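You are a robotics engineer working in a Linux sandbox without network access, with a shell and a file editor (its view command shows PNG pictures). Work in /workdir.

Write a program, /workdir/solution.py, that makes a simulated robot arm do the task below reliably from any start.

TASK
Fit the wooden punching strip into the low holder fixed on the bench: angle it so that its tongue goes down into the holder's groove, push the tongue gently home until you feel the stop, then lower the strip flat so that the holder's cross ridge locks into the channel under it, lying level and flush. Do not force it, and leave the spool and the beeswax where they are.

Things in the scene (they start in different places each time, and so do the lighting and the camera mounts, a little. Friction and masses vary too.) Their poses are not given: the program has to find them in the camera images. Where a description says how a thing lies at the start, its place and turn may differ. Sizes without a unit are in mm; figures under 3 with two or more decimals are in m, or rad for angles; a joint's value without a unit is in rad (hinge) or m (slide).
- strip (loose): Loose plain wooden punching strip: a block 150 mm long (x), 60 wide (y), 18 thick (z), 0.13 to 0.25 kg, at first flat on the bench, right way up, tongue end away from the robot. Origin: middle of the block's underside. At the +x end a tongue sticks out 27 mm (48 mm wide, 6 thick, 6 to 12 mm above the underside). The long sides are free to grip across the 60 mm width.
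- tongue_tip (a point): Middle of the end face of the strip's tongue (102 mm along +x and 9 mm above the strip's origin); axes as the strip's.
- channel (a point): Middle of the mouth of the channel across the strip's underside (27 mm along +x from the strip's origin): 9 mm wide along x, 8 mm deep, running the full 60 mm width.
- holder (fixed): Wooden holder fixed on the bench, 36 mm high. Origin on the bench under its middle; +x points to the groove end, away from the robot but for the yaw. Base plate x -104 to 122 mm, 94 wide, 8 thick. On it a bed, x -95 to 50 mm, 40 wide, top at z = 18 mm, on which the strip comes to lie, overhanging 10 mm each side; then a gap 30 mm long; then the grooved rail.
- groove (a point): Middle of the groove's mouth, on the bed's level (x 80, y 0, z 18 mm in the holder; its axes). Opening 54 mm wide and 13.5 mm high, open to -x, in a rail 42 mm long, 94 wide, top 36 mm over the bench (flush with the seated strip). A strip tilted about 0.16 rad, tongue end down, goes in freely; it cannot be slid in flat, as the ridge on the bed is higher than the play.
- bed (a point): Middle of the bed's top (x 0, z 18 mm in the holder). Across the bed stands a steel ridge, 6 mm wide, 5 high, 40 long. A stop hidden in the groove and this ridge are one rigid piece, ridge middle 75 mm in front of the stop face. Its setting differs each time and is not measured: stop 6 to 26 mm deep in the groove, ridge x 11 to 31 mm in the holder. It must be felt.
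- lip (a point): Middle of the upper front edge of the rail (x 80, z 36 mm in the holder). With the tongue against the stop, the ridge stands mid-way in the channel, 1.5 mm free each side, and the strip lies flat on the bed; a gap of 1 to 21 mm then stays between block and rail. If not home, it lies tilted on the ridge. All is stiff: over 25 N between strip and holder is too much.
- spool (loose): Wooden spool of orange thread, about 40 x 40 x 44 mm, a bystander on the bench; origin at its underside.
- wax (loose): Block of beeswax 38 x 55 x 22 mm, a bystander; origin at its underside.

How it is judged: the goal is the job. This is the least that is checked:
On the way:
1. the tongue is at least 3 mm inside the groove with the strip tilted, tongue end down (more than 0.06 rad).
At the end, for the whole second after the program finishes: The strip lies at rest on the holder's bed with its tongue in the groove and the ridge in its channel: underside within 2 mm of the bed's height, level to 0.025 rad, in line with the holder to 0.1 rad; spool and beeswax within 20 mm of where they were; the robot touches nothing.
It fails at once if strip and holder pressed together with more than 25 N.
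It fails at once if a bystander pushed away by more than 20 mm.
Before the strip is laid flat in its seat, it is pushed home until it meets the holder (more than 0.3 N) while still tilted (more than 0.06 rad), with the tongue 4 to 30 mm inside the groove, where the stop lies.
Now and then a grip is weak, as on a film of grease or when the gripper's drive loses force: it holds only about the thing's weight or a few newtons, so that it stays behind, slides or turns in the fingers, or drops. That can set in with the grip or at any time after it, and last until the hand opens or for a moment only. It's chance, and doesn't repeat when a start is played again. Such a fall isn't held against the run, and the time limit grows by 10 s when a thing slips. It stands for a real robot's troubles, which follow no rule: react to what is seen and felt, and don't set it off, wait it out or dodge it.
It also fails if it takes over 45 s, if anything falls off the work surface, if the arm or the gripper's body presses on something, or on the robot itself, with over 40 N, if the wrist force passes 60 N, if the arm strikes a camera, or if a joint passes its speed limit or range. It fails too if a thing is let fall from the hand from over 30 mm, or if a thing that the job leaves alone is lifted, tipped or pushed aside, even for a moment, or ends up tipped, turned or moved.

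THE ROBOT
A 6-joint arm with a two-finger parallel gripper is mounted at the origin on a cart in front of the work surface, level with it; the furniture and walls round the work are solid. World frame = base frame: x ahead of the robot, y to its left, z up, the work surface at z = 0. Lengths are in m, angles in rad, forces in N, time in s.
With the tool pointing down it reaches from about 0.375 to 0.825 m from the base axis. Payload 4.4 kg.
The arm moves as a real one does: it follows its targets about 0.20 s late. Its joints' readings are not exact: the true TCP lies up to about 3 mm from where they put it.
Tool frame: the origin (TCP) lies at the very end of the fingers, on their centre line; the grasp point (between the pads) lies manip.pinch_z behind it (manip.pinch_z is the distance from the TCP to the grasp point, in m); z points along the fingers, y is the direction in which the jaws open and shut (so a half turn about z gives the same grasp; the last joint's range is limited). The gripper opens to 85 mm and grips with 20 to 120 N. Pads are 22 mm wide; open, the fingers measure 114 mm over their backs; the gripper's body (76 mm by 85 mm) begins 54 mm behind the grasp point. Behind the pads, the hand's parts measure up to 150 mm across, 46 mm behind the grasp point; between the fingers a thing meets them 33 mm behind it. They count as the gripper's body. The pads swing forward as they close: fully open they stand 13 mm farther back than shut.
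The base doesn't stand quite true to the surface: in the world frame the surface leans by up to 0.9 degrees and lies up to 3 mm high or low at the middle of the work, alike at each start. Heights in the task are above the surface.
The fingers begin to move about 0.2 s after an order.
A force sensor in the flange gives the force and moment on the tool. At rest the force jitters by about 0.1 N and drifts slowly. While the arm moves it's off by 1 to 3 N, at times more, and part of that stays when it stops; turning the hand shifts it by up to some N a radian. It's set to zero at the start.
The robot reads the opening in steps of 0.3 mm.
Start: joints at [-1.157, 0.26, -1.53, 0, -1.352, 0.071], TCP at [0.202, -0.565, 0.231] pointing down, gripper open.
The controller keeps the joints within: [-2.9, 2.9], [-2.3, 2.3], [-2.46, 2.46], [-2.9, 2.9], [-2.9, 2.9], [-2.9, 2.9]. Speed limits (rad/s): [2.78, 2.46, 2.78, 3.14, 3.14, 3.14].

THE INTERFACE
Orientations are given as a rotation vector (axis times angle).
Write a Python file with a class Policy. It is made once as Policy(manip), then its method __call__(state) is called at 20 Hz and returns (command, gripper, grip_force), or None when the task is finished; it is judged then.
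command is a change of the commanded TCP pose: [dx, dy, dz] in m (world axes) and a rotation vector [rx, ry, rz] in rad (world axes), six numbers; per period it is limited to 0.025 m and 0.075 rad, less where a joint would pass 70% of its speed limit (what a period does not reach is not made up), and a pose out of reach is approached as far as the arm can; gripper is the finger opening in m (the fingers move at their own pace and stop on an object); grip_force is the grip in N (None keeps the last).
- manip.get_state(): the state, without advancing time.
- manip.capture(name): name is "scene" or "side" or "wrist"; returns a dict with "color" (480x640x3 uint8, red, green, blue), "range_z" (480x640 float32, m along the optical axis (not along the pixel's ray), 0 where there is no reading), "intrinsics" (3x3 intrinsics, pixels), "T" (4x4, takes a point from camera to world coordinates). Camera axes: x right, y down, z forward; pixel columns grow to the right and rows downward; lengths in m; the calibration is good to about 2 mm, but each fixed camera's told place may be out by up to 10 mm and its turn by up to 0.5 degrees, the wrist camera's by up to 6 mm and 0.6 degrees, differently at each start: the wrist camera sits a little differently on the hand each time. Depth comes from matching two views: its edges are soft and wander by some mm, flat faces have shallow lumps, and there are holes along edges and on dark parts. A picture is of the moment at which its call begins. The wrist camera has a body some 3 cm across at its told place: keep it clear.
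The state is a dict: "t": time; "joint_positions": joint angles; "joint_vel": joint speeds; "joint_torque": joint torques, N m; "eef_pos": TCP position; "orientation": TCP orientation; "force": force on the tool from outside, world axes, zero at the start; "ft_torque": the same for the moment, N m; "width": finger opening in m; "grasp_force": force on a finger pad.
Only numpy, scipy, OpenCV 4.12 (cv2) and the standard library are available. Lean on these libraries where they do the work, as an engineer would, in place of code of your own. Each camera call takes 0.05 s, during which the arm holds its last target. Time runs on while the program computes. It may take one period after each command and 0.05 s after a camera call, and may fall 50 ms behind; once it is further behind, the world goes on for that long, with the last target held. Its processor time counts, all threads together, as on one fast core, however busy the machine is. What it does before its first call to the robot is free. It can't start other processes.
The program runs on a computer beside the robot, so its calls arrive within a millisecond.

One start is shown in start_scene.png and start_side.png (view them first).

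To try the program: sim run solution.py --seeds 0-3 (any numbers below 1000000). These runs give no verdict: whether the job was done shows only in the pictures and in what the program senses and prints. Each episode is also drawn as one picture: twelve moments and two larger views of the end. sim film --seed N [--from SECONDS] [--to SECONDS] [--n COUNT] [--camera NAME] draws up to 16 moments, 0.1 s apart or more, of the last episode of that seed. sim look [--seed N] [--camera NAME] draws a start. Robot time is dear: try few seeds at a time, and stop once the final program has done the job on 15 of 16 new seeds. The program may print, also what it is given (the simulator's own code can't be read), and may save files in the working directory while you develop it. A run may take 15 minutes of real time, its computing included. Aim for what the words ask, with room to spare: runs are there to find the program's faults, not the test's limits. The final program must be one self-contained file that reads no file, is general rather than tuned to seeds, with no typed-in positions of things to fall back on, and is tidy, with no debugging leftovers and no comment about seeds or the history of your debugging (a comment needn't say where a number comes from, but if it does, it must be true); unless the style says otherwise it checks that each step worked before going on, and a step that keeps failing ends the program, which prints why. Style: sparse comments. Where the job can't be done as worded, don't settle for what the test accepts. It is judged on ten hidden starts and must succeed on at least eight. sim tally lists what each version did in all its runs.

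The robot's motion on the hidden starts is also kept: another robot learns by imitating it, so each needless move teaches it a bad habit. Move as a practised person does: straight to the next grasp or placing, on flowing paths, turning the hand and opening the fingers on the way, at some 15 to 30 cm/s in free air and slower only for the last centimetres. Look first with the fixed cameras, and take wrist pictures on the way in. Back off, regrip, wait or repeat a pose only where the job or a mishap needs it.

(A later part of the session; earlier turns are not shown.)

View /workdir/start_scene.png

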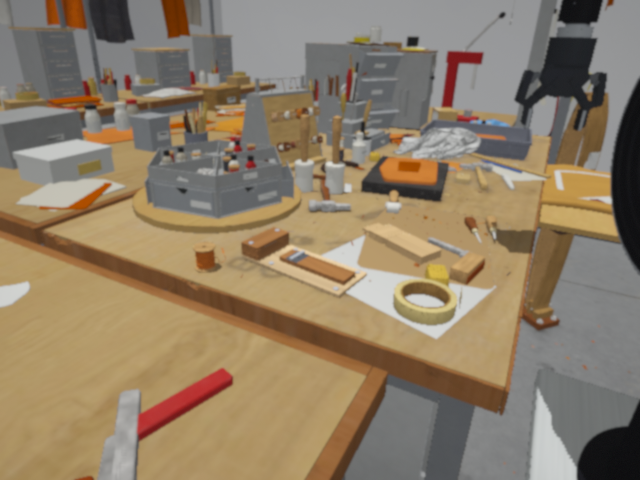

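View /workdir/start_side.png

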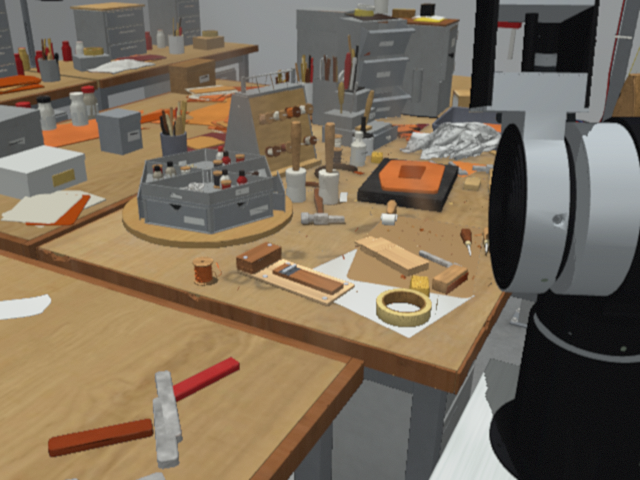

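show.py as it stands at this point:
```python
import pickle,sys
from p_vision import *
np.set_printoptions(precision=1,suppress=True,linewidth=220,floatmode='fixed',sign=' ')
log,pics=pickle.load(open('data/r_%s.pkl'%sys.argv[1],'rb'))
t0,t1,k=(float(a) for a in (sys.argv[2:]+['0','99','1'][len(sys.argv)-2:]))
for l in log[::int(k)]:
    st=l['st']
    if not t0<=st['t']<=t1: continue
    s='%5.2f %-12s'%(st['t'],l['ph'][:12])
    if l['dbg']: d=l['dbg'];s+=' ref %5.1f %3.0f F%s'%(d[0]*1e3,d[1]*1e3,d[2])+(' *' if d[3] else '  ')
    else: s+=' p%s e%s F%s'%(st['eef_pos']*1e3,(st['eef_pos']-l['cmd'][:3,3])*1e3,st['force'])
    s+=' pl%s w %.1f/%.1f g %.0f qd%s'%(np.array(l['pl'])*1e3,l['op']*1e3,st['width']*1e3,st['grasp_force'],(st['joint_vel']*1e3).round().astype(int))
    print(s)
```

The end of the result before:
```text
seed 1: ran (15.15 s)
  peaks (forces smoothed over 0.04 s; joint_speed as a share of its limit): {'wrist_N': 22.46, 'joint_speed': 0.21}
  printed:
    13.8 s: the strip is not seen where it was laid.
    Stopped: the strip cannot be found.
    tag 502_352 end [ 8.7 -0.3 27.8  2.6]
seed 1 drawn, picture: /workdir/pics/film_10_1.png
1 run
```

```bash
cd /workdir; python3 show.py 502_352 0 3 3;python3 show.py 502_352 3 9.5 | cut -c1-170
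```

```bash
cd /workdir; python3 show.py 502_352 9.5 99 | cut -c1-170
```

View /workdir/pics/film_10_1.png

```text
 0.00 pick/follow  p[ 201.5 -564.8  230.7] e[-1.0 -1.1 -0.0] F[ 0.0  0.0  0.0] pl[59.0 99.2  9.0 -0.0] w 85.0/85.3 g 0 qd[ 0  0 -1  0  1  1]
 0.30 pick/follow  p[ 201.6 -564.8  230.7] e[-10.2 -11.1   0.0] F[-0.2 -0.2  0.0] pl[59.0 99.2  9.0 -0.0] w 85.0/85.3 g 0 qd[ 0  0  0  0  1  1]
 0.45 pick/follow  p[ 205.3 -561.6  230.5] e[-24.6 -27.7  -0.2] F[-1.0 -0.7  0.6] pl[59.0 99.2  9.0 -0.0] w 85.0/85.1 g 0 qd[ 131  -72 -104   -1    1  126]
 0.60 pick/follow  p[ 218.7 -545.7  229.2] e[-35.1 -37.7  -1.5] F[-0.5 -0.4 -0.2] pl[59.0 99.2  9.0 -0.0] w 85.0/85.1 g 0 qd[ 291 -219 -257    0   54  183]
 0.75 pick/follow  p[ 240.3 -522.1  231.2] e[-36.8 -39.5   0.6] F[ 0.3  0.7 -2.2] pl[59.0 99.2  9.0 -0.0] w 85.0/85.1 g 0 qd[ 378 -265 -262    0   33  146]
 0.90 pick/follow  p[ 264.0 -497.3  233.3] e[-35.8 -39.2   3.4] F[ 0.0  0.5  0.1] pl[59.0 99.2  9.0 -0.0] w 85.0/85.1 g 0 qd[ 393 -210 -223   -1   28   56]
 1.05 pick/follow  p[ 286.9 -472.3  233.1] e[-34.7 -37.9   4.1] F[-0.8 -0.1  1.2] pl[59.0 99.2  9.0 -0.0] w 85.0/85.1 g 0 qd[ 396 -157 -185   -1   24    0]
 1.20 pick/follow  p[ 309.0 -448.0  232.0] e[-33.7 -36.5   4.6] F[ 0.5  0.6 -0.6] pl[59.0 99.2  9.0 -0.0] w 85.0/85.1 g 0 qd[ 392 -121 -148    0   23 -127]
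 1.35 pick/follow  p[ 330.4 -424.5  230.7] e[-32.6 -35.1   5.7] F[ 0.7  0.8  0.6] pl[59.0 99.2  9.0 -0.0] w 85.0/85.1 g 0 qd[ 386  -87 -113   -1   30 -205]
 1.55 pick/follow  p[ 356.5 -395.8  228.1] e[-32.7 -34.9   8.0] F[ 1.1  2.1  0.3] pl[ 64.9  97.8   8.6 -10.7] w 85.0/85.1 g 0 qd[ 309  -34  -64   -1   31 -248]
 1.70 pick/follow  p[ 376.0 -375.0  225.1] e[-35.5 -38.2  11.3] F[ 0.3  1.2 -0.4] pl[ 63.9  99.3   9.0 -11.4] w 85.0/85.1 g 0 qd[ 400   -4  -58    0   54 -358]
 1.90 pick/follow  p[ 401.1 -347.6  220.7] e[-31.8 -34.1  15.8] F[ 1.9  2.8  1.2] pl[ 63.9  99.3   9.0 -11.4] w 85.0/85.1 g 0 qd[ 324    0  -29    1   77 -399]
 2.10 pick/follow  p[ 428.4 -319.7  215.0] e[-24.9 -32.4  23.1] F[ 2.4  4.3  0.4] pl[ 62.0 111.9   9.0  -1.0] w 85.0/85.1 g 0 qd[ 327   77  -17    0   89 -329]
 2.25 pick/follow  p[ 444.1 -301.0  206.3] e[-28.8 -37.6  32.8] F[ 3.3  4.1 -0.3] pl[ 62.0 111.9   9.0  -1.0] w 85.0/85.1 g 0 qd[ 345  118  -20    0  126 -538]
 2.45 pick/follow  p[ 468.5 -270.0  186.9] e[-25.6 -30.7  46.3] F[ 1.6  4.0  0.8] pl[ 61.8 111.5   9.0  -1.4] w 85.0/85.1 g 0 qd[ 299  185  -22   -1  183 -307]
 2.60 pick/follow  p[ 486.9 -250.3  166.3] e[-21.8 -27.5  68.2] F[ 1.4  6.3  1.3] pl[ 62.6 111.3   9.1  -1.1] w 73.0/85.1 g 0 qd[314 280 -42   0 325 -49]
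 2.80 pick/follow  p[ 504.4 -229.8  127.8] e[-10.3 -13.7  63.3] F[ 1.6  5.3  2.1] pl[ 62.6 111.3   9.1  -1.1] w 73.0/73.8 g 0 qd[188 331 -63 -19 428 145]
 3.00 pick/follow  p[ 515.1 -216.8   81.3] e[-2.4 -3.7 50.4] F[ 1.1  5.6 -0.3] pl[ 62.2 110.9   9.0  -1.0] w 73.0/73.0 g 0 qd[ 93 346 -66 -10 333  86]
 3.00 pick/follow  p[ 515.1 -216.8   81.3] e[-2.4 -3.7 50.4] F[ 1.1  5.6 -0.3] pl[ 62.2 110.9   9.0  -1.0] w 73.0/73.0 g 0 qd[ 93 346 -66 -10 333  86]
 3.05 pick/follow  p[ 515.5 -214.7   70.9] e[-2.2 -1.9 45.3] F[ 1.5  4.7 -0.8] pl[ 62.2 110.9   9.0  -1.0] w 73.0/73.0 g 0 qd[ 65 308 -55  -5 334  71]
 3.10 pick/follow  p[ 516.7 -213.5   61.4] e[-1.1 -0.8 40.1] F[ 1.9  5.7  0.1] pl[ 62.2 110.9   9.0  -1.0] w 73.0/73.0 g 0 qd[ 48 291 -47  -1 359  56]
 3.15 pick/follow  p[ 517.8 -212.6   52.6] e[-0.1 -0.1 34.4] F[ 2.6  5.9  0.8] pl[ 62.2 110.9   9.0  -1.0] w 73.0/73.0 g 0 qd[ 34 274 -40   1 315  42]
 3.20 pick/follow  p[ 518.3 -211.9   44.4] e[  0.3   0.6  31.0] F[ 3.3  6.1 -0.9] pl[ 62.3 111.0   8.9  -2.2] w 73.0/73.0 g 0 qd[ 21 253 -34   0 274  30]
 3.30 pick/follow  p[ 518.3 -211.7   30.8] e[  0.3   0.8  19.3] F[ 1.8  6.0 -0.4] pl[ 62.3 111.0   8.9  -2.2] w 73.0/73.0 g 0 qd[  0 196 -12 -28 170  13]
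 3.35 pick/follow  p[ 517.9 -211.8   25.7] e[-0.1  0.7 16.2] F[ 1.1  4.9 -0.3] pl[ 62.3 111.0   8.9  -2.2] w 73.0/73.0 g 0 qd[  0 159  -5 -10 139   8]
 3.40 pick/follow  p[ 518.0 -211.9   21.7] e[-0.0  0.6 13.9] F[ 2.2  5.4  0.5] pl[ 62.3 111.0   8.9  -2.2] w 73.0/73.0 g 0 qd[  0 128   0  -3 129   5]
 3.45 pick/follow  p[ 518.3 -212.1   18.4] e[  0.3   0.4  12.3] F[ 1.9  6.3  0.7] pl[ 62.3 111.0   8.9  -2.2] w 73.0/73.0 g 0 qd[  0 102   0  -4 108   3]
 3.50 pick/follow  p[ 518.6 -212.2   15.9] e[  0.6   0.3  11.1] F[ 1.9  6.2 -0.3] pl[ 62.3 111.0   8.9  -2.2] w 73.0/73.0 g 0 qd[-1 84  1 -4 92  2]
 3.55 pick/follow  p[ 518.9 -212.3   13.7] e[  0.9   0.1  10.2] F[ 2.2  6.4 -0.1] pl[ 62.3 111.0   8.9  -2.2] w 73.0/73.0 g 0 qd[ 1 71  0 -3 82  1]
 3.60 pick/follow  p[ 519.2 -212.4   11.8] e[ 1.1  0.0  9.5] F[ 2.2  5.8 -0.6] pl[ 62.3 111.0   8.9  -2.2] w 73.0/73.0 g 0 qd[ 0 64  1 -2 72  1]
 3.65 pick/follow  p[ 519.4 -212.5   10.1] e[ 1.4 -0.1  8.7] F[ 1.9  5.8 -0.4] pl[ 62.3 111.0   8.9  -2.2] w 73.0/73.0 g 0 qd[ 0 59  0 -2 63  0]
 3.70 pick/follow  p[ 519.5 -212.6    8.6] e[ 1.5 -0.1  7.9] F[ 1.9  5.6 -0.3] pl[ 62.3 111.0   8.9  -2.2] w 73.0/73.0 g 0 qd[ 0 55  1 -1 55  2]
 3.75 pick/follow  p[ 519.6 -212.6    7.1] e[ 1.6 -0.1  7.1] F[ 2.9  6.1  0.1] pl[ 62.3 111.0   8.9  -2.2] w 73.0/73.0 g 0 qd[ 0 53 -1  0 50  0]
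 3.80 pick/follow  p[ 519.5 -212.6    5.6] e[ 1.4 -0.1  6.0] F[ 2.6  5.9  0.3] pl[ 62.3 111.0   8.9  -2.2] w 73.0/73.0 g 0 qd[  0  49 -11  -1  43   1]
 3.85 pick/follow  p[ 519.0 -212.5    4.0] e[ 0.9  0.0  4.6] F[ 2.4  6.2 -0.1] pl[ 62.3 111.0   8.9  -2.2] w 73.0/73.0 g 0 qd[  0  45 -14   0  36   0]
 3.90 pick/hold    p[ 518.4 -212.3    2.6] e[ 0.4  0.2  3.2] F[ 1.5  6.0  0.4] pl[ 62.3 111.0   8.9  -2.2] w 63.0/73.0 g 0 qd[  0  38 -11  -2  29   0]
 3.95 pick/hold    p[ 518.0 -212.2    1.4] e[ 0.0  0.3  2.0] F[ 1.8  5.6 -0.4] pl[ 62.3 111.0   8.9  -2.2] w 63.0/73.0 g 0 qd[ 0 31 -6 -1 23  0]
 4.00 pick/hold    p[ 517.8 -212.1    0.6] e[-0.2  0.4  1.2] F[ 1.9  6.1  0.1] pl[ 62.3 111.0   8.9  -2.2] w 63.0/73.0 g 0 qd[ 1 22  0 -1 16  0]
 4.05 pick/hold    p[ 517.8 -212.1    0.1] e[-0.2  0.4  0.8] F[ 1.9  6.2  0.2] pl[ 62.3 111.0   8.9  -2.2] w 63.0/73.0 g 0 qd[-1 12 -1 -1 12  0]
 4.10 pick/hold    p[ 517.8 -212.1   -0.1] e[-0.2  0.4  0.5] F[ 1.8  6.0 -0.2] pl[ 62.3 111.0   8.9  -2.2] w 63.0/73.0 g 0 qd[ 0  6  0 -1  8  0]
 4.15 pick/hold    p[ 517.9 -212.1   -0.2] e[-0.2  0.3  0.5] F[ 2.3  5.9  0.1] pl[ 62.3 111.0   8.9  -2.2] w 63.0/67.3 g 0 qd[ 0  0  0  0  5 -1]
 4.20 pick         p[ 517.9 -212.2   -0.2] e[-0.1  0.3  0.5] F[ 2.0  5.8  0.1] pl[ 62.3 111.0   8.9  -2.2] w 62.7/63.2 g 0 qd[ 0  0  0  0  4  1]
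 4.25 pick         p[ 518.0 -212.2   -0.2] e[-0.1  0.3  0.5] F[ 2.0  5.8 -0.0] pl[ 62.3 111.0   8.9  -2.2] w 62.4/63.0 g 0 qd[ 0  0  0  0  3  0]
 4.30 pick         p[ 518.0 -212.2   -0.2] e[-0.1  0.3  0.5] F[ 1.8  6.0  0.2] pl[ 62.3 111.0   8.9  -2.2] w 62.1/63.0 g 0 qd[ 0  1  0  0  1  0]
 4.35 pick         p[ 518.0 -212.2   -0.2] e[-0.0  0.3  0.5] F[ 1.7  6.2  0.4] pl[ 62.3 111.0   8.9  -2.2] w 61.8/63.0 g 0 qd[ 0 -1  1  0 -1  0]
 4.40 pick         p[ 518.0 -212.2   -0.2] e[-0.0  0.3  0.5] F[ 2.0  5.8  0.3] pl[ 62.3 111.0   8.9  -2.2] w 61.5/63.0 g 0 qd[ 0  0  0  0  0  0]
 4.45 pick         p[ 518.0 -212.2   -0.2] e[-0.0  0.3  0.5] F[ 1.8  5.9  0.1] pl[ 62.3 111.0   8.9  -2.2] w 61.2/62.7 g 0 qd[-1  0 -1  0  1  0]
 4.50 pick         p[ 518.0 -212.2   -0.2] e[-0.0  0.3  0.5] F[ 2.1  6.2  0.6] pl[ 62.3 111.0   8.9  -2.2] w 60.9/62.5 g 0 qd[ 0  0  0  1  0  0]
 4.55 pick         p[ 518.0 -212.2   -0.2] e[-0.0  0.3  0.5] F[ 1.9  6.1  0.1] pl[ 62.3 111.0   8.9  -2.2] w 60.6/62.2 g 0 qd[ 0 -1  0 -1  0 -1]
 4.60 pick         p[ 518.0 -212.2   -0.2] e[-0.0  0.3  0.5] F[ 2.3  6.0 -0.1] pl[ 62.3 111.0   8.9  -2.2] w 60.3/61.9 g 0 qd[ 0  0  1  0 -1  0]
 4.65 pick         p[ 518.0 -212.2   -0.2] e[-0.0  0.3  0.5] F[ 2.0  5.7  0.3] pl[ 62.3 111.0   8.9  -2.2] w 60.0/61.4 g 0 qd[ 0  0 -1  0  0  0]
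 4.70 pick         p[ 518.0 -212.2   -0.2] e[-0.0  0.3  0.5] F[ 1.7  5.9  0.1] pl[ 62.3 111.0   8.9  -2.2] w 59.7/61.2 g 0 qd[ 0 -1  0  0  0  0]
 4.75 pick         p[ 518.0 -212.2   -0.2] e[-0.0  0.3  0.5] F[ 2.1  6.3  0.2] pl[ 62.3 111.0   8.9  -2.2] w 59.4/60.9 g 0 qd[-1  0  0  0 -2  0]
 4.80 pick         p[ 518.0 -212.2   -0.2] e[-0.0  0.3  0.5] F[ 2.2  6.3  0.2] pl[ 62.3 111.0   8.9  -2.2] w 59.1/60.7 g 0 qd[ 0  0  0  0 -1  0]
 4.85 pick         p[ 518.0 -212.2   -0.2] e[-0.0  0.3  0.5] F[ 2.3  5.4  0.6] pl[ 62.3 111.0   8.9  -2.2] w 58.8/60.4 g 0 qd[ 0 -1  0  1  1  0]
 4.90 pick         p[ 518.0 -212.2   -0.2] e[-0.0  0.3  0.5] F[ 1.8  5.2  1.3] pl[ 62.3 111.0   8.9  -2.2] w 58.5/60.1 g 1 qd[ 0  0  0  0  0  1]
 4.95 pick         p[ 518.0 -212.2   -0.1] e[-0.0  0.3  0.5] F[ 0.4  5.9  8.5] pl[ 62.3 111.0   8.9  -2.2] w 58.2/59.9 g 7 qd[ 0 -1  0 -1 -1  1]
 5.00 pick         p[ 518.0 -212.2   -0.1] e[-0.0  0.3  0.5] F[-1.9  6.9 16.1] pl[ 62.3 111.0   8.9  -2.2] w 57.9/59.6 g 14 qd[ 0  0  0 -1  0 -1]
 5.05 pick         p[ 518.0 -212.2   -0.1] e[ 0.0  0.3  0.5] F[-3.2  7.9 21.7] pl[ 62.3 111.0   8.9  -2.2] w 57.6/59.6 g 20 qd[ 1  0  1 -1 -1  0]
 5.10 pick         p[ 518.0 -212.2   -0.1] e[ 0.0  0.3  0.5] F[-3.2  8.3 21.5] pl[ 62.3 111.0   8.9  -2.2] w 57.3/59.6 g 20 qd[ 0 -1 -1 -1  1  0]
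 5.15 pick         p[ 518.0 -212.2   -0.1] e[ 0.0  0.3  0.5] F[-3.2  8.0 22.1] pl[ 62.3 111.0   8.9  -2.2] w 57.0/59.6 g 20 qd[-1  0  0 -1 -2  1]
 5.20 pick         p[ 518.0 -212.2   -0.1] e[ 0.0  0.3  0.6] F[-3.1  8.1 21.8] pl[ 62.3 111.0   8.9  -2.2] w 56.7/59.6 g 20 qd[ 0 -1  1  0 -1  0]
 5.25 pick         p[ 518.0 -212.2   -0.2] e[-0.0  0.3  0.4] F[ 1.7  5.9  0.8] pl[ 62.3 111.0   8.9  -2.2] w 56.4/59.4 g 27 qd[ 0 -1  1  1 -2  0]
 5.30 pick         p[ 518.0 -212.2   -0.2] e[-0.0  0.3  0.4] F[ 2.1  5.7 -1.7] pl[ 62.3 111.0   8.9  -2.2] w 56.1/59.4 g 27 qd[ 0  0  0  0  0  0]
 5.35 pick         p[ 518.0 -212.2   -0.2] e[-0.0  0.3  0.5] F[ 1.9  5.9 -1.8] pl[ 62.3 111.0   8.9  -2.2] w 55.8/59.4 g 25 qd[-1  0  0  0  0 -1]
 5.40 pick/hold    p[ 518.0 -212.2   -0.2] e[-0.0  0.3  0.4] F[ 2.0  5.7 -1.2] pl[ 62.3 111.0   8.9  -2.2] w 45.0/59.6 g 17 qd[ 1  0  0  0 -1  0]
 5.45 pick/hold    p[ 518.0 -212.2   -0.2] e[-0.0  0.3  0.4] F[ 1.8  5.8 -1.3] pl[ 62.3 111.0   8.9  -2.2] w 45.0/59.6 g 17 qd[ 1  0  0  0  1  1]
 5.50 pick/hold    p[ 518.0 -212.2   -0.2] e[-0.0  0.3  0.4] F[ 2.0  5.7 -1.2] pl[ 62.3 111.0   8.9  -2.2] w 45.0/59.6 g 17 qd[ 0  0  1  0  0  0]
 5.55 pick/hold    p[ 518.0 -212.2   -0.2] e[-0.0  0.3  0.4] F[ 1.8  5.9 -1.1] pl[ 62.3 111.0   8.9  -2.2] w 45.0/59.6 g 17 qd[ 1  0  1  0 -1  0]
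 5.60 pick/hold    p[ 518.0 -212.2   -0.2] e[-0.0  0.3  0.4] F[ 1.9  6.4 -1.2] pl[ 62.3 111.0   8.9  -2.2] w 45.0/59.6 g 17 qd[-5  0  1  1  1  0]
 5.65 pick/hold    p[ 517.9 -212.4   -0.2] e[-0.1  0.1  0.4] F[ 2.0  6.2 -1.1] pl[ 62.3 111.0   8.9  -2.2] w 45.0/59.6 g 17 qd[-7  0  1 -1  0  0]
 5.70 pick/hold    p[ 517.8 -212.6   -0.2] e[-0.2 -0.1  0.5] F[ 2.1  6.1 -0.8] pl[ 62.3 111.0   8.9  -2.2] w 45.0/59.6 g 17 qd[-7  0  0  0  0  0]
 5.75 pick/hold    p[ 517.8 -212.8   -0.2] e[-0.3 -0.3  0.4] F[ 2.2  6.5 -0.6] pl[ 62.3 111.0   8.9  -2.2] w 45.0/59.6 g 17 qd[-4  0  1  0  0  0]
 5.80 pick/hold    p[ 517.7 -212.8   -0.2] e[-0.3 -0.3  0.5] F[ 2.2  6.2 -0.4] pl[ 62.3 111.0   8.9  -2.2] w 45.0/59.6 g 17 qd[-1  0  0  1  1 -1]
 5.85 pick/hold    p[ 517.8 -212.9   -0.1] e[-0.3 -0.4  0.5] F[ 2.0  6.0  3.1] pl[ 62.3 111.0   8.9  -2.2] w 45.0/59.4 g 23 qd[-1 -1  0  2 -5 -1]
 5.90 carry/follow p[ 517.8 -212.9   -0.1] e[-0.5 -0.4 -5.5] F[ 2.2  6.3  5.7] pl[ 62.0 111.2   8.9  -0.9] w 45.0/59.4 g 24 qd[ 1  0  0  1 -1  1]
 6.00 carry/follow p[ 517.8 -212.9   -0.1] e[ -0.7  -0.5 -10.0] F[ 1.7  5.9  5.6] pl[ 62.0 111.2   8.8  -0.9] w 45.0/59.4 g 24 qd[ 0  0  0  1  1  0]
 6.05 carry/follow p[ 517.8 -212.9   -0.1] e[ -0.8  -0.5 -15.9] F[ 2.2  6.5  5.4] pl[ 62.0 111.2   8.8  -0.9] w 45.0/59.4 g 24 qd[-1  0 -1  0  0 -1]
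 6.10 carry/follow p[ 517.8 -212.9   -0.1] e[ -0.9  -0.2 -23.4] F[ 2.0  6.3  5.8] pl[ 62.0 111.2   8.9  -0.9] w 45.0/59.4 g 24 qd[ 0  1 -1  0  0 -1]
 6.15 carry/follow p[ 517.6 -212.8    0.1] e[  1.0   6.0 -41.7] F[ 2.9  5.7 -2.4] pl[  61.9  111.1    9.2    0.1] w 45.0/59.4 g 24 qd[  1 -26   1  -1 -75   0]
 6.25 carry/follow p[ 513.1 -211.4    4.5] e[ -0.9  14.3 -44.0] F[ 1.8  6.8 -2.2] pl[  57.8  113.3   12.4   12.0] w 45.0/59.4 g 24 qd[   0 -134    0    0 -215    0]
 6.30 carry/follow p[ 511.8 -211.2    9.4] e[  0.8  22.7 -43.6] F[ 2.8  5.8 -4.3] pl[  56.5  113.8   16.9   15.9] w 45.0/59.4 g 24 qd[ -10 -173   56    1 -343    0]
 6.35 carry/follow p[ 510.2 -211.9   16.8] e[  2.2  30.5 -38.9] F[ 0.9  6.9 -4.3] pl[  54.8  113.8   23.5   23.5] w 45.0/59.4 g 24 qd[ -34 -181  163  -91 -507 -168]
 6.40 carry/follow p[ 509.5 -215.3   26.5] e[  6.4  41.4 -33.4] F[ 1.8  8.5 -2.1] pl[  53.9  111.5   32.4   28.2] w 45.0/59.4 g 24 qd[ -72 -141  276 -153 -551 -208]
 6.50 carry/follow p[ 510.8 -227.8   45.9] e[ 11.4  40.0 -17.4] F[ 1.8  5.6 -3.0] pl[  53.1  101.3   50.0   45.4] w 45.0/59.4 g 24 qd[-128   16  383 -161 -472 -244]
 6.55 carry/follow p[ 511.8 -234.7   53.4] e[ 14.9  41.5 -12.4] F[ 2.9  7.9 -1.1] pl[ 52.7  95.4  56.7  53.8] w 45.0/59.4 g 24 qd[-133   80  379 -171 -492 -328]
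 6.60 carry/follow p[ 509.9 -242.0   59.4] e[15.6 42.7 -8.9] F[ 2.5  7.5 -2.9] pl[ 49.7  90.2  61.0  70.9] w 45.0/59.4 g 24 qd[-154  186  433 -233 -620 -414]
 6.65 carry/follow p[ 506.7 -250.3   64.1] e[17.0 49.4 -8.3] F[ 1.9  6.0 -2.1] pl[ 45.4  84.1  63.2  97.0] w 45.0/59.4 g 24 qd[-169  299  507 -269 -643 -438]
 6.75 carry/follow p[ 501.6 -268.4   69.6] e[15.4 42.3 -5.6] F[ 2.8  6.2 -1.6] pl[  37.1   70.9   63.5  147.5] w 45.0/59.4 g 24 qd[-147  412  532 -237 -505 -349]
 6.80 carry/follow p[ 499.8 -276.1   70.2] e[16.6 43.9 -6.9] F[ 2.6  7.7 -4.8] pl[  33.8   65.1   61.9  169.9] w 45.0/59.4 g 24 qd[-128  399  472 -234 -489 -385]
 6.85 carry/follow p[ 496.1 -283.7   70.9] e[16.0 45.0 -7.6] F[ 2.7  8.2 -4.3] pl[  28.6   60.2   59.9  196.3] w 45.0/59.4 g 24 qd[-133  392  466 -291 -557 -432]
 6.90 carry/follow p[ 492.0 -292.2   72.3] e[18.7 52.3 -6.1] F[ 2.4  7.4 -4.2] pl[  23.0   53.8   58.9  224.4] w 45.0/59.4 g 24 qd[-148  386  482 -308 -528 -433]
 7.00 carry/follow p[ 486.5 -310.8   75.6] e[15.4 39.2 -0.0] F[ 2.0  6.5 -3.4] pl[  13.5   39.7   57.8  268.2] w 45.0/59.4 g 24 qd[-159  324  417 -232 -343 -323]
 7.05 carry/follow p[ 484.8 -318.9   76.5] e[ 14.8  34.8   4.7] F[ 4.1  7.6 -4.0] pl[  10.0   33.1   57.2  282.5] w 45.0/59.4 g 24 qd[-165  258  316 -187 -236 -322]
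 7.10 carry/follow p[ 482.4 -327.0   76.7] e[ 12.7  28.8   8.7] F[ 2.5  8.2 -2.9] pl[   5.9   26.6   56.3  293.4] w 45.0/59.4 g 24 qd[-200  193  216 -163 -134 -299]
 7.15 carry/follow p[ 479.4 -335.0   76.4] e[  9.5  22.4  14.5] F[ 2.6  9.0 -3.1] pl[   1.4   20.1   55.4  296.1] w 45.0/59.4 g 24 qd[-219  132  120 -121  -33 -263]
 7.25 carry/follow p[ 472.1 -347.3   73.9] e[  2.0  10.4  14.2] F[ 1.9  6.5 -4.1] pl[ -8.3   9.8  52.0 303.7] w 45.0/59.4 g 24 qd[-164   55   -2  -39   -1 -144]
 7.30 carry/follow p[ 469.1 -350.8   72.8] e[-1.3  7.0 15.1] F[ 1.1  6.4 -3.9] pl[-11.9   7.0  50.7 306.0] w 45.0/59.4 g 24 qd[-115   38    0  -18   45  -99]
 7.35 carry/follow p[ 468.9 -353.7   71.1] e[-1.8  4.1 15.3] F[ 1.2  6.4 -3.1] pl[-12.6   4.1  49.3 302.7] w 45.0/59.4 g 24 qd[-73  41   0  -5 166 -65]
 7.40 carry/follow p[ 469.9 -355.9   69.0] e[-1.5  2.0 16.7] F[ 2.5  6.6 -3.3] pl[-11.9   2.1  47.7 300.4] w 45.0/59.4 g 24 qd[-41  53  -1   0 141 -40]
 7.50 carry/follow p[ 471.1 -357.7   64.2] e[-0.6  0.2 13.2] F[ 2.5  7.0 -2.4] pl[-10.9   0.2  43.2 296.1] w 45.0/59.4 g 24 qd[ -9  74   1   1  90 -14]
 7.55 carry/follow p[ 471.5 -358.0   61.6] e[-0.5 -0.1 11.9] F[ 2.0  6.7 -3.2] pl[-10.5  -0.0  40.8 295.4] w 45.0/59.4 g 24 qd[-4 72  0  0 92 -5]
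 7.60 carry/follow p[ 472.1 -358.3   59.1] e[-0.1 -0.4 10.5] F[ 2.5  7.4 -3.5] pl[ -9.9  -0.3  38.4 294.1] w 45.0/59.4 g 24 qd[-2 68 -1  0 99  0]
 7.65 carry/follow p[ 472.8 -358.6   56.8] e[ 0.1 -0.6  9.9] F[ 2.4  6.6 -3.2] pl[ -9.2  -0.6  36.3 290.1] w 45.0/59.4 g 24 qd[-2 59  0  0 87  0]
 7.75 carry/follow p[ 473.8 -359.0   53.3] e[ 1.1 -1.0  6.7] F[ 2.3  6.3 -2.6] pl[ -8.2  -1.2  33.0 288.0] w 45.0/59.4 g 24 qd[-1 38  1  0 56  0]
 7.80 fit_in       ref  -9.0 291 F[-0.3  0.5  0.9]   pl[ -7.9  -1.4  31.9 287.2] w 45.0/59.4 g 24 qd[ 0 28 -1 -1 43  1]
 7.85 fit_in       ref  -8.4 289 F[-0.1  0.7  0.1]   pl[ -7.6  -1.5  31.0 286.6] w 45.0/59.4 g 24 qd[ 0 23 -9  0 37  0]
 7.90 fit_in       ref  -7.8 286 F[ 0.0  0.0 -0.0]   pl[ -7.7  -1.3  30.0 286.6] w 45.0/59.4 g 24 qd[  0  21 -18   0  32   1]
 7.95 fit_in       ref  -7.2 284 F[ 0.6 -0.1  0.2]   pl[ -7.9  -1.1  28.9 286.7] w 45.0/59.4 g 24 qd[  1  15 -22  -1  34   0]
 8.00 fit_in       ref  -6.6 281 F[ 0.1  0.3  0.3]   pl[ -8.0  -0.9  28.0 286.5] w 45.0/59.4 g 24 qd[  0   9 -20  -1  38   0]
 8.05 fit_in       ref  -6.0 279 F[-0.1  0.6 -0.4]   pl[ -7.8  -0.8  27.5 285.5] w 45.0/59.4 g 24 qd[  0   2 -19   0  41   0]
 8.15 fit_in       ref  -4.8 274 F[ 0.3 -0.0  0.0]   pl[ -7.3  -1.0  26.8 283.3] w 45.0/59.4 g 24 qd[ -1   0 -10   0  37   0]
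 8.20 fit_in       ref  -4.2 272 F[ 0.2  0.3 -0.3]   pl[ -7.0  -1.2  26.6 282.2] w 45.0/59.4 g 24 qd[ 0  0 -8  4 37  1]
 8.25 fit_in       ref  -3.6 269 F[-0.6  0.1 -0.3]   pl[ -6.3  -1.0  26.3 279.7] w 45.0/59.4 g 24 qd[-10   0  -6  58  43 -41]
 8.30 fit_in       ref  -3.0 267 F[-0.4  0.1  0.3]   pl[ -5.6  -0.7  26.0 276.7] w 45.0/59.4 g 24 qd[-13   1  -4  48  41 -13]
 8.35 fit_in       ref  -2.4 265 F[-0.3 -0.3 -0.1]   pl[ -5.0  -0.7  25.8 274.1] w 45.0/59.4 g 24 qd[-12   0  -5  38  42 -24]
 8.40 fit_in       ref  -1.8 262 F[ 0.2 -0.3  0.2]   pl[ -4.5  -0.7  25.6 271.6] w 45.0/59.4 g 24 qd[-11   0  -7  37  41 -18]
 8.45 fit_in       ref  -1.2 260 F[ 0.3 -0.0 -0.3]   pl[ -3.9  -0.6  25.3 269.2] w 45.0/59.4 g 24 qd[ -9   0  -8  35  42 -19]
 8.55 fit_in       ref  -0.1 255 F[-0.2  0.2  0.1]   pl[ -2.8  -0.4  24.7 264.8] w 45.0/59.4 g 24 qd[ -5   0  -9  28  36 -13]
 8.60 fit_in       ref   0.4 253 F[-0.2  0.4 -0.1]   pl[ -2.4  -0.2  24.4 263.1] w 45.0/59.4 g 24 qd[ -4   1 -10  28  38 -14]
 8.65 fit_in       ref   0.9 251 F[-0.1 -0.2  0.0]   pl[ -1.9  -0.1  24.1 260.9] w 45.0/59.4 g 24 qd[ -3   0  -9  31  45 -15]
 8.70 fit_in       ref   1.3 250 F[-0.1 -0.3 -0.1]   pl[ -1.3   0.0  23.8 258.7] w 45.0/59.4 g 24 qd[ -4   0  -9  29  41 -14]
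 8.75 fit_in       ref   1.8 248 F[ 0.3 -0.3  0.2]   pl[ -0.8   0.1  23.5 256.7] w 45.0/59.4 g 24 qd[ -4   0 -11  26  40 -12]
 8.80 fit_in       ref   2.2 246 F[-0.1 -0.3 -0.1]   pl[ -0.3   0.2  23.2 254.8] w 45.0/59.4 g 24 qd[ -4   0 -10  24  36 -11]
 8.85 fit_in       ref   2.6 245 F[ 0.1 -0.4  0.3]   pl[   0.1    0.3   23.0  253.1] w 45.0/59.4 g 24 qd[ -4   1 -10  23  36 -11]
 8.95 fit_in       ref   3.3 242 F[-0.1 -0.2 -0.1]   pl[   0.9    0.4   22.6  249.9] w 45.0/59.4 g 24 qd[-3 -7 -7 17 25 -8]
 9.00 fit_in       ref   3.7 240 F[-0.1 -0.4  0.1]   pl[   1.3    0.3   22.9  248.1] w 45.0/59.4 g 24 qd[ -3 -15  -8  16  28  -9]
 9.05 fit_in       ref   4.0 239 F[ 0.3 -0.4 -0.2]   pl[   1.9    0.2   23.3  246.0] w 45.0/59.4 g 24 qd[ -3 -20  -7  20  32  -9]
 9.10 fit_in       ref   4.3 238 F[-0.2 -0.5 -0.1]   pl[   2.5    0.0   23.8  243.7] w 45.0/59.4 g 24 qd[ -3 -21  -6  19  29  -9]
 9.15 fit_in       ref   4.6 237 F[ 0.2 -0.4  0.4]   pl[  3.1  -0.1  24.3 241.5] w 45.0/59.4 g 24 qd[ -3 -20  -6  17  26  -7]
 9.20 fit_in       ref   4.9 235 F[ 0.2 -0.1  0.3]   pl[  3.6  -0.3  24.8 239.6] w 45.0/59.4 g 24 qd[ -3 -17  -6  15  24  -8]
 9.25 fit_in       ref   5.2 234 F[ 0.4  0.0  0.1]   pl[  4.1  -0.4  25.1 237.8] w 45.0/59.4 g 24 qd[ -2 -12  -6  16  25  -7]
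 9.35 fit_in       ref   5.8 232 F[-0.3 -0.3  0.0]   pl[  4.8  -0.4  25.2 235.1] w 45.0/59.4 g 24 qd[-3 -2 -7 12 21 -5]
 9.40 fit_in       ref   6.1 231 F[-0.2 -0.0 -0.3]   pl[  5.0  -0.4  25.1 234.2] w 45.0/59.4 g 24 qd[-2  1 -6 12 22 -7]
 9.45 fit_in       ref   6.4 229 F[-0.3 -0.2  0.2]   pl[  5.3  -0.3  25.0 233.1] w 45.0/59.4 g 24 qd[-3  0 -5 15 23 -7]
 9.50 fit_in       ref   6.7 228 F[ 0.0 -0.2 -0.1]   pl[  5.6  -0.3  24.8 231.9] w 45.0/59.4 g 24 qd[-3  0 -7 16 23 -6]
```

```text
 9.50 fit_in       ref   6.7 228 F[ 0.0 -0.2 -0.1]   pl[  5.6  -0.3  24.8 231.9] w 45.0/59.4 g 24 qd[-3  0 -7 16 23 -6]
 9.55 fit_in       ref   7.0 227 F[ 0.2  0.1  0.2]   pl[  5.8  -0.3  24.6 230.8] w 45.0/59.4 g 24 qd[-3  0 -7 15 23 -7]
 9.60 fit_in       ref   7.3 226 F[ 0.1  0.0  0.4]   pl[  6.1  -0.2  24.5 229.7] w 45.0/59.4 g 24 qd[-3  0 -7 15 23 -7]
 9.65 fit_in       ref   7.6 225 F[ 0.1 -0.4  0.3]   pl[  6.4  -0.2  24.3 228.7] w 45.0/59.4 g 24 qd[-2  0 -7 14 23 -6]
 9.75 fit_in       ref   8.2 222 F[-0.1 -0.2  0.7]   pl[  6.9  -0.1  24.1 226.5] w 45.0/59.4 g 24 qd[-3 -5 -6 11 20 -5]
 9.80 fit_in       ref   8.5 221 F[-0.6 -0.4  0.8]   pl[  7.1  -0.2  24.2 225.4] w 45.0/59.4 g 24 qd[-2 -9 -5 13 20 -6]
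 9.85 fit_in       ref   8.8 220 F[-0.5 -0.2  0.5]   pl[  7.5  -0.2  24.4 223.9] w 45.0/59.4 g 24 qd[ -3 -11  -5  14  24  -7]
 9.90 fit_in       ref   9.1 219 F[-0.4 -0.3  0.1]   pl[  8.0  -0.3  24.6 222.3] w 45.0/59.4 g 24 qd[ -3 -10  -4  16  24  -7]
 9.95 fit_in       ref   9.4 217 F[-3.7 -0.0  0.4]   pl[  8.2  -0.3  24.7 221.3] w 45.0/59.4 g 24 qd[-4 -9 -8  9 10 -5]
10.00 fit_in       ref   9.7 216 F[-5.5 -0.0  0.7]   pl[  8.2  -0.3  24.7 220.6] w 45.0/59.4 g 24 qd[-4 -6 -8 10 14 -8]
10.05 fit_in       ref   8.2 214 F[-7.5 -0.0  2.0] * pl[  8.3  -0.3  24.7 219.9] w 45.0/59.4 g 24 qd[-7 -2 -9 11 16 -5]
10.15 fit_in       ref   8.0 208 F[-6.5 -0.2  1.8] * pl[  8.2  -0.3  24.2 217.6] w 45.0/59.4 g 24 qd[-13 -15 -29  17  40 -14]
10.20 fit_in       ref   7.9 204 F[-4.6 -0.3  1.9] * pl[  8.2  -0.3  24.1 215.8] w 45.0/59.4 g 24 qd[-16 -25 -42  24  56 -24]
10.25 fit_in       ref   7.9 200 F[-4.0 -0.5  1.1] * pl[  8.2  -0.3  24.0 213.0] w 45.0/59.4 g 24 qd[-21 -38 -56  31  73 -28]
10.30 fit_in       ref   7.9 196 F[-2.4 -0.8  0.8] * pl[  8.2  -0.3  24.0 209.6] w 45.0/59.4 g 24 qd[-24 -49 -67  38  83 -33]
10.35 fit_in       ref   7.9 191 F[-1.6 -0.9  0.6] * pl[  8.2  -0.3  24.1 205.7] w 45.0/59.4 g 24 qd[-26 -56 -73  41  89 -36]
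10.40 fit_in       ref   7.9 186 F[-0.6 -0.1  0.2] * pl[  8.2  -0.3  24.3 201.6] w 45.0/59.4 g 24 qd[-28 -60 -75  43  89 -40]
10.45 fit_in       ref   7.9 181 F[-0.6  0.1  0.9] * pl[  8.2  -0.3  24.6 197.2] w 45.0/59.4 g 24 qd[-29 -62 -77  45  95 -42]
10.55 fit_in       ref   8.0 169 F[-0.3 -0.4  0.2] * pl[  8.2  -0.4  25.2 188.1] w 45.0/59.4 g 24 qd[-30 -57 -76  44  92 -38]
10.60 fit_in       ref   8.1 163 F[-0.2 -0.2  0.5] * pl[  8.2  -0.4  25.3 183.8] w 45.0/59.4 g 24 qd[-31 -54 -75  50 104 -53]
10.65 fit_in       ref   8.2 157 F[-3.5  0.1  1.2] * pl[  8.3  -0.4  25.3 178.8] w 45.0/59.4 g 24 qd[-38 -56 -87  62 119 -60]
10.70 fit_in       ref   8.1 151 F[-3.0 -0.4  1.7] * pl[  8.3  -0.4  25.1 173.0] w 45.0/59.4 g 24 qd[ -44  -61 -102   71  144  -62]
10.75 fit_in       ref   8.1 146 F[-1.3 -0.2  0.8] * pl[  8.3  -0.4  24.8 166.8] w 45.0/59.4 g 24 qd[ -45  -66 -109   74  146  -66]
10.80 fit_in       ref   8.2 140 F[-0.3  0.1  0.7] * pl[  8.2  -0.3  24.7 160.6] w 45.0/59.4 g 24 qd[ -44  -71 -107   73  136  -66]
10.85 fit_in       ref   8.2 135 F[-0.1  0.4  1.0] * pl[  8.1  -0.2  24.7 154.8] w 45.0/59.4 g 24 qd[ -42  -72 -101   69  124  -64]
10.95 fit_in       ref   8.3 125 F[ 0.3  0.1  1.1] * pl[  8.1  -0.2  25.2 143.8] w 45.0/59.4 g 24 qd[-35 -64 -81  55  97 -49]
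11.00 fit_in       ref   8.4 121 F[-0.1 -0.7  1.0] * pl[  8.1  -0.3  25.5 139.1] w 45.0/59.4 g 24 qd[-32 -56 -69  55 101 -59]
11.05 fit_in       ref   8.5 116 F[-2.9  0.5  1.4] * pl[  8.4  -0.4  25.8 133.8] w 45.0/59.4 g 24 qd[-35 -52 -72  62 104 -65]
11.10 fit_in       ref   8.5 112 F[-2.7  0.1  1.3] * pl[  8.4  -0.4  25.8 128.9] w 45.0/59.4 g 24 qd[-36 -50 -79  62 108 -59]
11.15 fit_in       ref   8.5 108 F[-2.0 -0.3  0.7] * pl[  8.4  -0.4  25.8 123.9] w 45.0/59.4 g 24 qd[-37 -49 -80  62 111 -56]
11.20 fit_in       ref   8.5 104 F[-1.2 -0.4  1.5] * pl[  8.4  -0.4  25.6 119.2] w 45.0/59.4 g 24 qd[-34 -48 -77  59 103 -55]
11.25 fit_in       ref   8.5 100 F[-0.4 -0.4  1.3] * pl[  8.4  -0.3  25.6 114.7] w 45.0/59.4 g 24 qd[-31 -46 -70  56  94 -53]
11.35 fit_in       ref   8.6  93 F[ 0.1 -0.1  0.8] * pl[  8.4  -0.3  25.8 106.7] w 45.0/59.4 g 24 qd[-25 -41 -55  43  70 -40]
11.40 fit_in       ref   8.7  90 F[-0.5 -0.3  1.1] * pl[  8.4  -0.3  26.0 103.4] w 45.0/59.4 g 24 qd[-23 -36 -49  41  68 -46]
11.45 fit_in       ref   8.7  86 F[-2.9 -0.4  1.0] * pl[  8.5  -0.3  26.1 100.0] w 45.0/59.4 g 24 qd[-26 -34 -51  46  72 -48]
11.50 fit_in       ref   8.7  83 F[-3.6 -0.3  0.9] * pl[ 8.5 -0.3 26.1 96.4] w 45.0/59.4 g 24 qd[-28 -35 -55  51  80 -49]
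11.55 fit_in       ref   8.7  79 F[-3.2 -0.4  1.4] * pl[ 8.5 -0.3 26.1 92.6] w 45.0/59.4 g 24 qd[-29 -36 -58  51  82 -48]
11.60 fit_in       ref   8.7  76 F[-3.2 -0.2  1.2] * pl[ 8.5 -0.3 26.0 88.9] w 45.0/59.4 g 24 qd[-28 -37 -58  50  80 -47]
11.65 fit_in       ref   8.7  72 F[-2.9 -0.9  0.9] * pl[ 8.5 -0.2 26.1 85.2] w 45.0/59.4 g 24 qd[-27 -38 -56  48  78 -48]
11.75 fit_in       ref   8.7  65 F[-2.2 -0.2  0.8] * pl[ 8.6 -0.2 26.4 78.2] w 45.0/59.4 g 24 qd[-23 -38 -50  42  62 -40]
11.80 fit_in       ref   8.7  62 F[-3.2 -0.2  0.6] * pl[ 8.6 -0.2 26.5 75.1] w 45.0/59.4 g 24 qd[-22 -34 -45  42  63 -46]
11.85 fit_in       ref   8.7  58 F[-5.1 -0.5  1.0] * pl[ 8.6 -0.2 26.7 71.8] w 45.0/59.4 g 24 qd[-26 -34 -50  48  71 -51]
11.90 fit_in       ref   8.7  55 F[-5.1  0.1  0.9] * pl[ 8.6 -0.2 26.7 68.2] w 45.0/59.4 g 24 qd[-28 -36 -55  53  78 -52]
11.95 fit_in       ref   8.7  51 F[-4.4 -0.6  0.7] * pl[ 8.6 -0.2 26.7 64.4] w 45.0/59.4 g 24 qd[-29 -37 -58  54  83 -51]
12.00 fit_in       ref   8.6  48 F[-3.4 -1.1  0.2] * pl[ 8.6 -0.2 26.8 60.6] w 45.0/59.4 g 24 qd[-29 -37 -56  52  80 -52]
12.05 fit_in       ref   8.6  44 F[-3.3 -0.6  0.7] * pl[ 8.6 -0.2 26.9 56.9] w 45.0/59.4 g 24 qd[-28 -38 -55  50  74 -52]
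12.15 fit_in       ref   8.6  37 F[-2.9 -0.1  0.5] * pl[ 8.6 -0.3 27.2 49.8] w 45.0/59.4 g 24 qd[-24 -36 -48  45  63 -42]
12.20 fit_in       ref   8.6  34 F[-3.4  0.3  0.7] * pl[ 8.6 -0.3 27.4 46.7] w 45.0/59.4 g 24 qd[-24 -32 -44  43  62 -51]
12.25 fit_in       ref   8.6  30 F[-5.0  0.3  0.8] * pl[ 8.7 -0.3 27.5 43.4] w 45.0/59.4 g 24 qd[-27 -32 -49  50  70 -54]
12.30 fit_in       ref   8.6  27 F[-4.9  0.3  1.1] * pl[ 8.7 -0.3 27.5 39.8] w 45.0/59.4 g 24 qd[-30 -32 -54  56  80 -56]
12.35 fit_in       ref   8.5  24 F[-4.0 -0.4  0.7] * pl[ 8.7 -0.3 27.5 36.0] w 45.0/59.4 g 24 qd[-30 -32 -58  57  85 -56]
12.40 fit_in       ref   8.5  21 F[-3.3 -0.6  1.3] * pl[ 8.7 -0.3 27.4 32.2] w 45.0/59.4 g 24 qd[-29 -32 -56  54  81 -54]
12.45 fit_in       ref   8.5  18 F[-2.5 -0.4  1.5] * pl[ 8.6 -0.3 27.4 28.6] w 45.0/59.4 g 24 qd[-27 -32 -52  54  75 -54]
12.55 fit_in       ref   8.5  12 F[-1.4 -0.1  1.8] * pl[ 8.7 -0.4 27.6 22.0] w 45.0/59.4 g 24 qd[-22 -29 -41  42  56 -40]
12.60 fit_in       ref   8.5  10 F[-2.1  0.1  1.8] * pl[ 8.7 -0.4 27.8 19.3] w 45.0/59.4 g 24 qd[-19 -26 -36  39  53 -45]
12.65 fit_in       ref   8.6   8 F[-3.2  0.3  1.8] * pl[ 8.7 -0.4 27.8 16.6] w 45.0/59.4 g 24 qd[-22 -23 -36  43  55 -45]
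12.70 fit_in       ref   8.6   6 F[-3.3  0.1  2.0] * pl[ 8.7 -0.4 27.8 13.9] w 45.0/59.4 g 24 qd[-21 -22 -39  43  57 -44]
12.75 fit_in       ref   8.6   4 F[-3.0 -0.4  1.6] * pl[ 8.7 -0.4 27.8 11.2] w 45.0/59.4 g 24 qd[-21 -19 -38  41  57 -40]
12.80 fit_in       ref   8.6   2 F[-1.7 -0.3  1.5] * pl[ 8.7 -0.4 27.7  8.7] w 45.0/59.4 g 24 qd[-19 -19 -34  38  51 -38]
12.85 fit_in       ref   8.6   1 F[-1.0 -0.1  1.7] * pl[ 8.7 -0.4 27.7  6.4] w 45.0/59.4 g 24 qd[-17 -18 -30  34  43 -36]
12.95 release/hold p[ 488.3 -355.6   19.6] e[ 0.1 -0.3  0.9] F[ 1.0  7.2 -1.0] pl[ 8.7 -0.3 27.8  2.6] w 73.0/59.4 g 24 qd[-13 -15 -22  26  31 -27]
13.00 release/hold p[ 488.3 -355.6   19.6] e[ 0.1 -0.3  0.9] F[ 1.5  6.6 -1.4] pl[ 8.7 -0.3 27.8  2.6] w 73.0/59.4 g 24 qd[ -9 -11 -18  18  23 -18]
13.05 release/hold p[ 488.3 -355.6   19.5] e[ 0.1 -0.3  0.8] F[ 1.1  6.8 -1.3] pl[ 8.7 -0.3 27.8  2.6] w 73.0/59.4 g 24 qd[ -7  -8 -10  10  13 -12]
13.10 release/hold p[ 488.3 -355.6   19.5] e[ 0.1 -0.3  0.8] F[ 1.1  6.7 -1.5] pl[ 8.7 -0.3 27.8  2.6] w 73.0/59.4 g 24 qd[-3 -4 -5  7  8 -7]
13.15 release/hold p[ 488.3 -355.6   19.5] e[ 0.1 -0.3  0.8] F[ 0.4  6.6 -1.5] pl[ 8.7 -0.3 27.8  2.6] w 73.0/59.4 g 24 qd[-2  0 -3  3  5 -5]
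13.20 release/move p[ 488.4 -355.6   19.5] e[ 0.3 -0.4 -0.7] F[ 1.5  6.7  0.8] pl[ 8.7 -0.3 27.8  2.6] w 73.0/65.3 g 0 qd[ 0  1  0  3  8 -3]
13.25 release/move p[ 488.5 -355.6   19.5] e[ 0.3 -0.4 -3.7] F[ 1.7  7.1  0.7] pl[ 8.7 -0.3 27.8  2.6] w 73.0/72.0 g 0 qd[-1  1  0  1  0 -2]
13.30 release/move p[ 488.5 -355.6   19.5] e[ 0.3 -0.3 -8.2] F[ 1.5  7.3  0.8] pl[ 8.7 -0.3 27.8  2.6] w 73.0/73.0 g 0 qd[ 0  1 -1  1  1 -1]
13.35 release/move p[ 488.6 -355.6   19.6] e[  0.4  -0.4 -14.2] F[ 1.9  7.2  0.4] pl[ 8.7 -0.3 27.8  2.6] w 73.0/73.0 g 0 qd[  0 -10   0   0   0  -1]
13.40 release/move p[ 488.8 -355.7   20.1] e[  0.7  -0.5 -21.1] F[ 1.5  6.8  0.1] pl[ 8.7 -0.3 27.8  2.6] w 73.0/73.0 g 0 qd[  0 -31   0   1   0  -1]
13.45 release/move p[ 489.4 -356.1   21.5] e[  1.2  -0.8 -28.3] F[ 2.1  6.0 -0.3] pl[ 8.7 -0.3 27.8  2.6] w 73.0/73.0 g 0 qd[  0 -66   1   0 -51  -1]
13.50 release/move p[ 488.4 -355.5   24.1] e[  0.3  -0.3 -33.3] F[ 1.3  7.0 -0.8] pl[ 8.7 -0.3 27.8  2.6] w 73.0/73.0 g 0 qd[   1 -109    0    2 -197   -3]
13.55 release/move p[ 486.9 -354.5   28.1] e[ -1.3   0.7 -35.8] F[ 1.6  7.3 -0.5] pl[ 8.7 -0.3 27.8  2.6] w 73.0/73.0 g 0 qd[   0 -157    0    2 -228   -4]
13.60 release/move p[ 485.6 -353.7   33.6] e[ -2.6   1.5 -35.8] F[ 1.5  6.2 -1.2] pl[ 8.7 -0.3 27.8  2.6] w 73.0/73.0 g 0 qd[   1 -203   -1    3 -246   -4]
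13.65 release/move p[ 484.6 -353.1   40.3] e[ -3.6   2.1 -33.4] F[ 2.4  7.2 -1.5] pl[ 8.7 -0.3 27.8  2.6] w 73.0/73.0 g 0 qd[   0 -232    6    2 -253   -5]
13.70 release/move p[ 484.4 -353.0   48.0] e[ -3.8   2.2 -28.9] F[ 1.1  6.7 -2.2] pl[ 8.7 -0.3 27.8  2.6] w 73.0/73.0 g 0 qd[   0 -241   40    2 -241   -4]
13.75 release/move p[ 485.3 -353.6   56.5] e[ -2.9   1.6 -22.3] F[ 2.5  6.7  0.0] pl[ 8.7 -0.3 27.8  2.6] w 73.0/73.0 g 0 qd[  -1 -227   75    1 -220   -3]
13.80              p[ 487.0 -354.6   64.7] e[ -1.2   0.6 -14.0] F[ 1.9  5.8 -0.3] pl[ 8.7 -0.3 27.8  2.6] w 73.0/73.0 g 0 qd[   0 -193   93    1 -191   -3]
```

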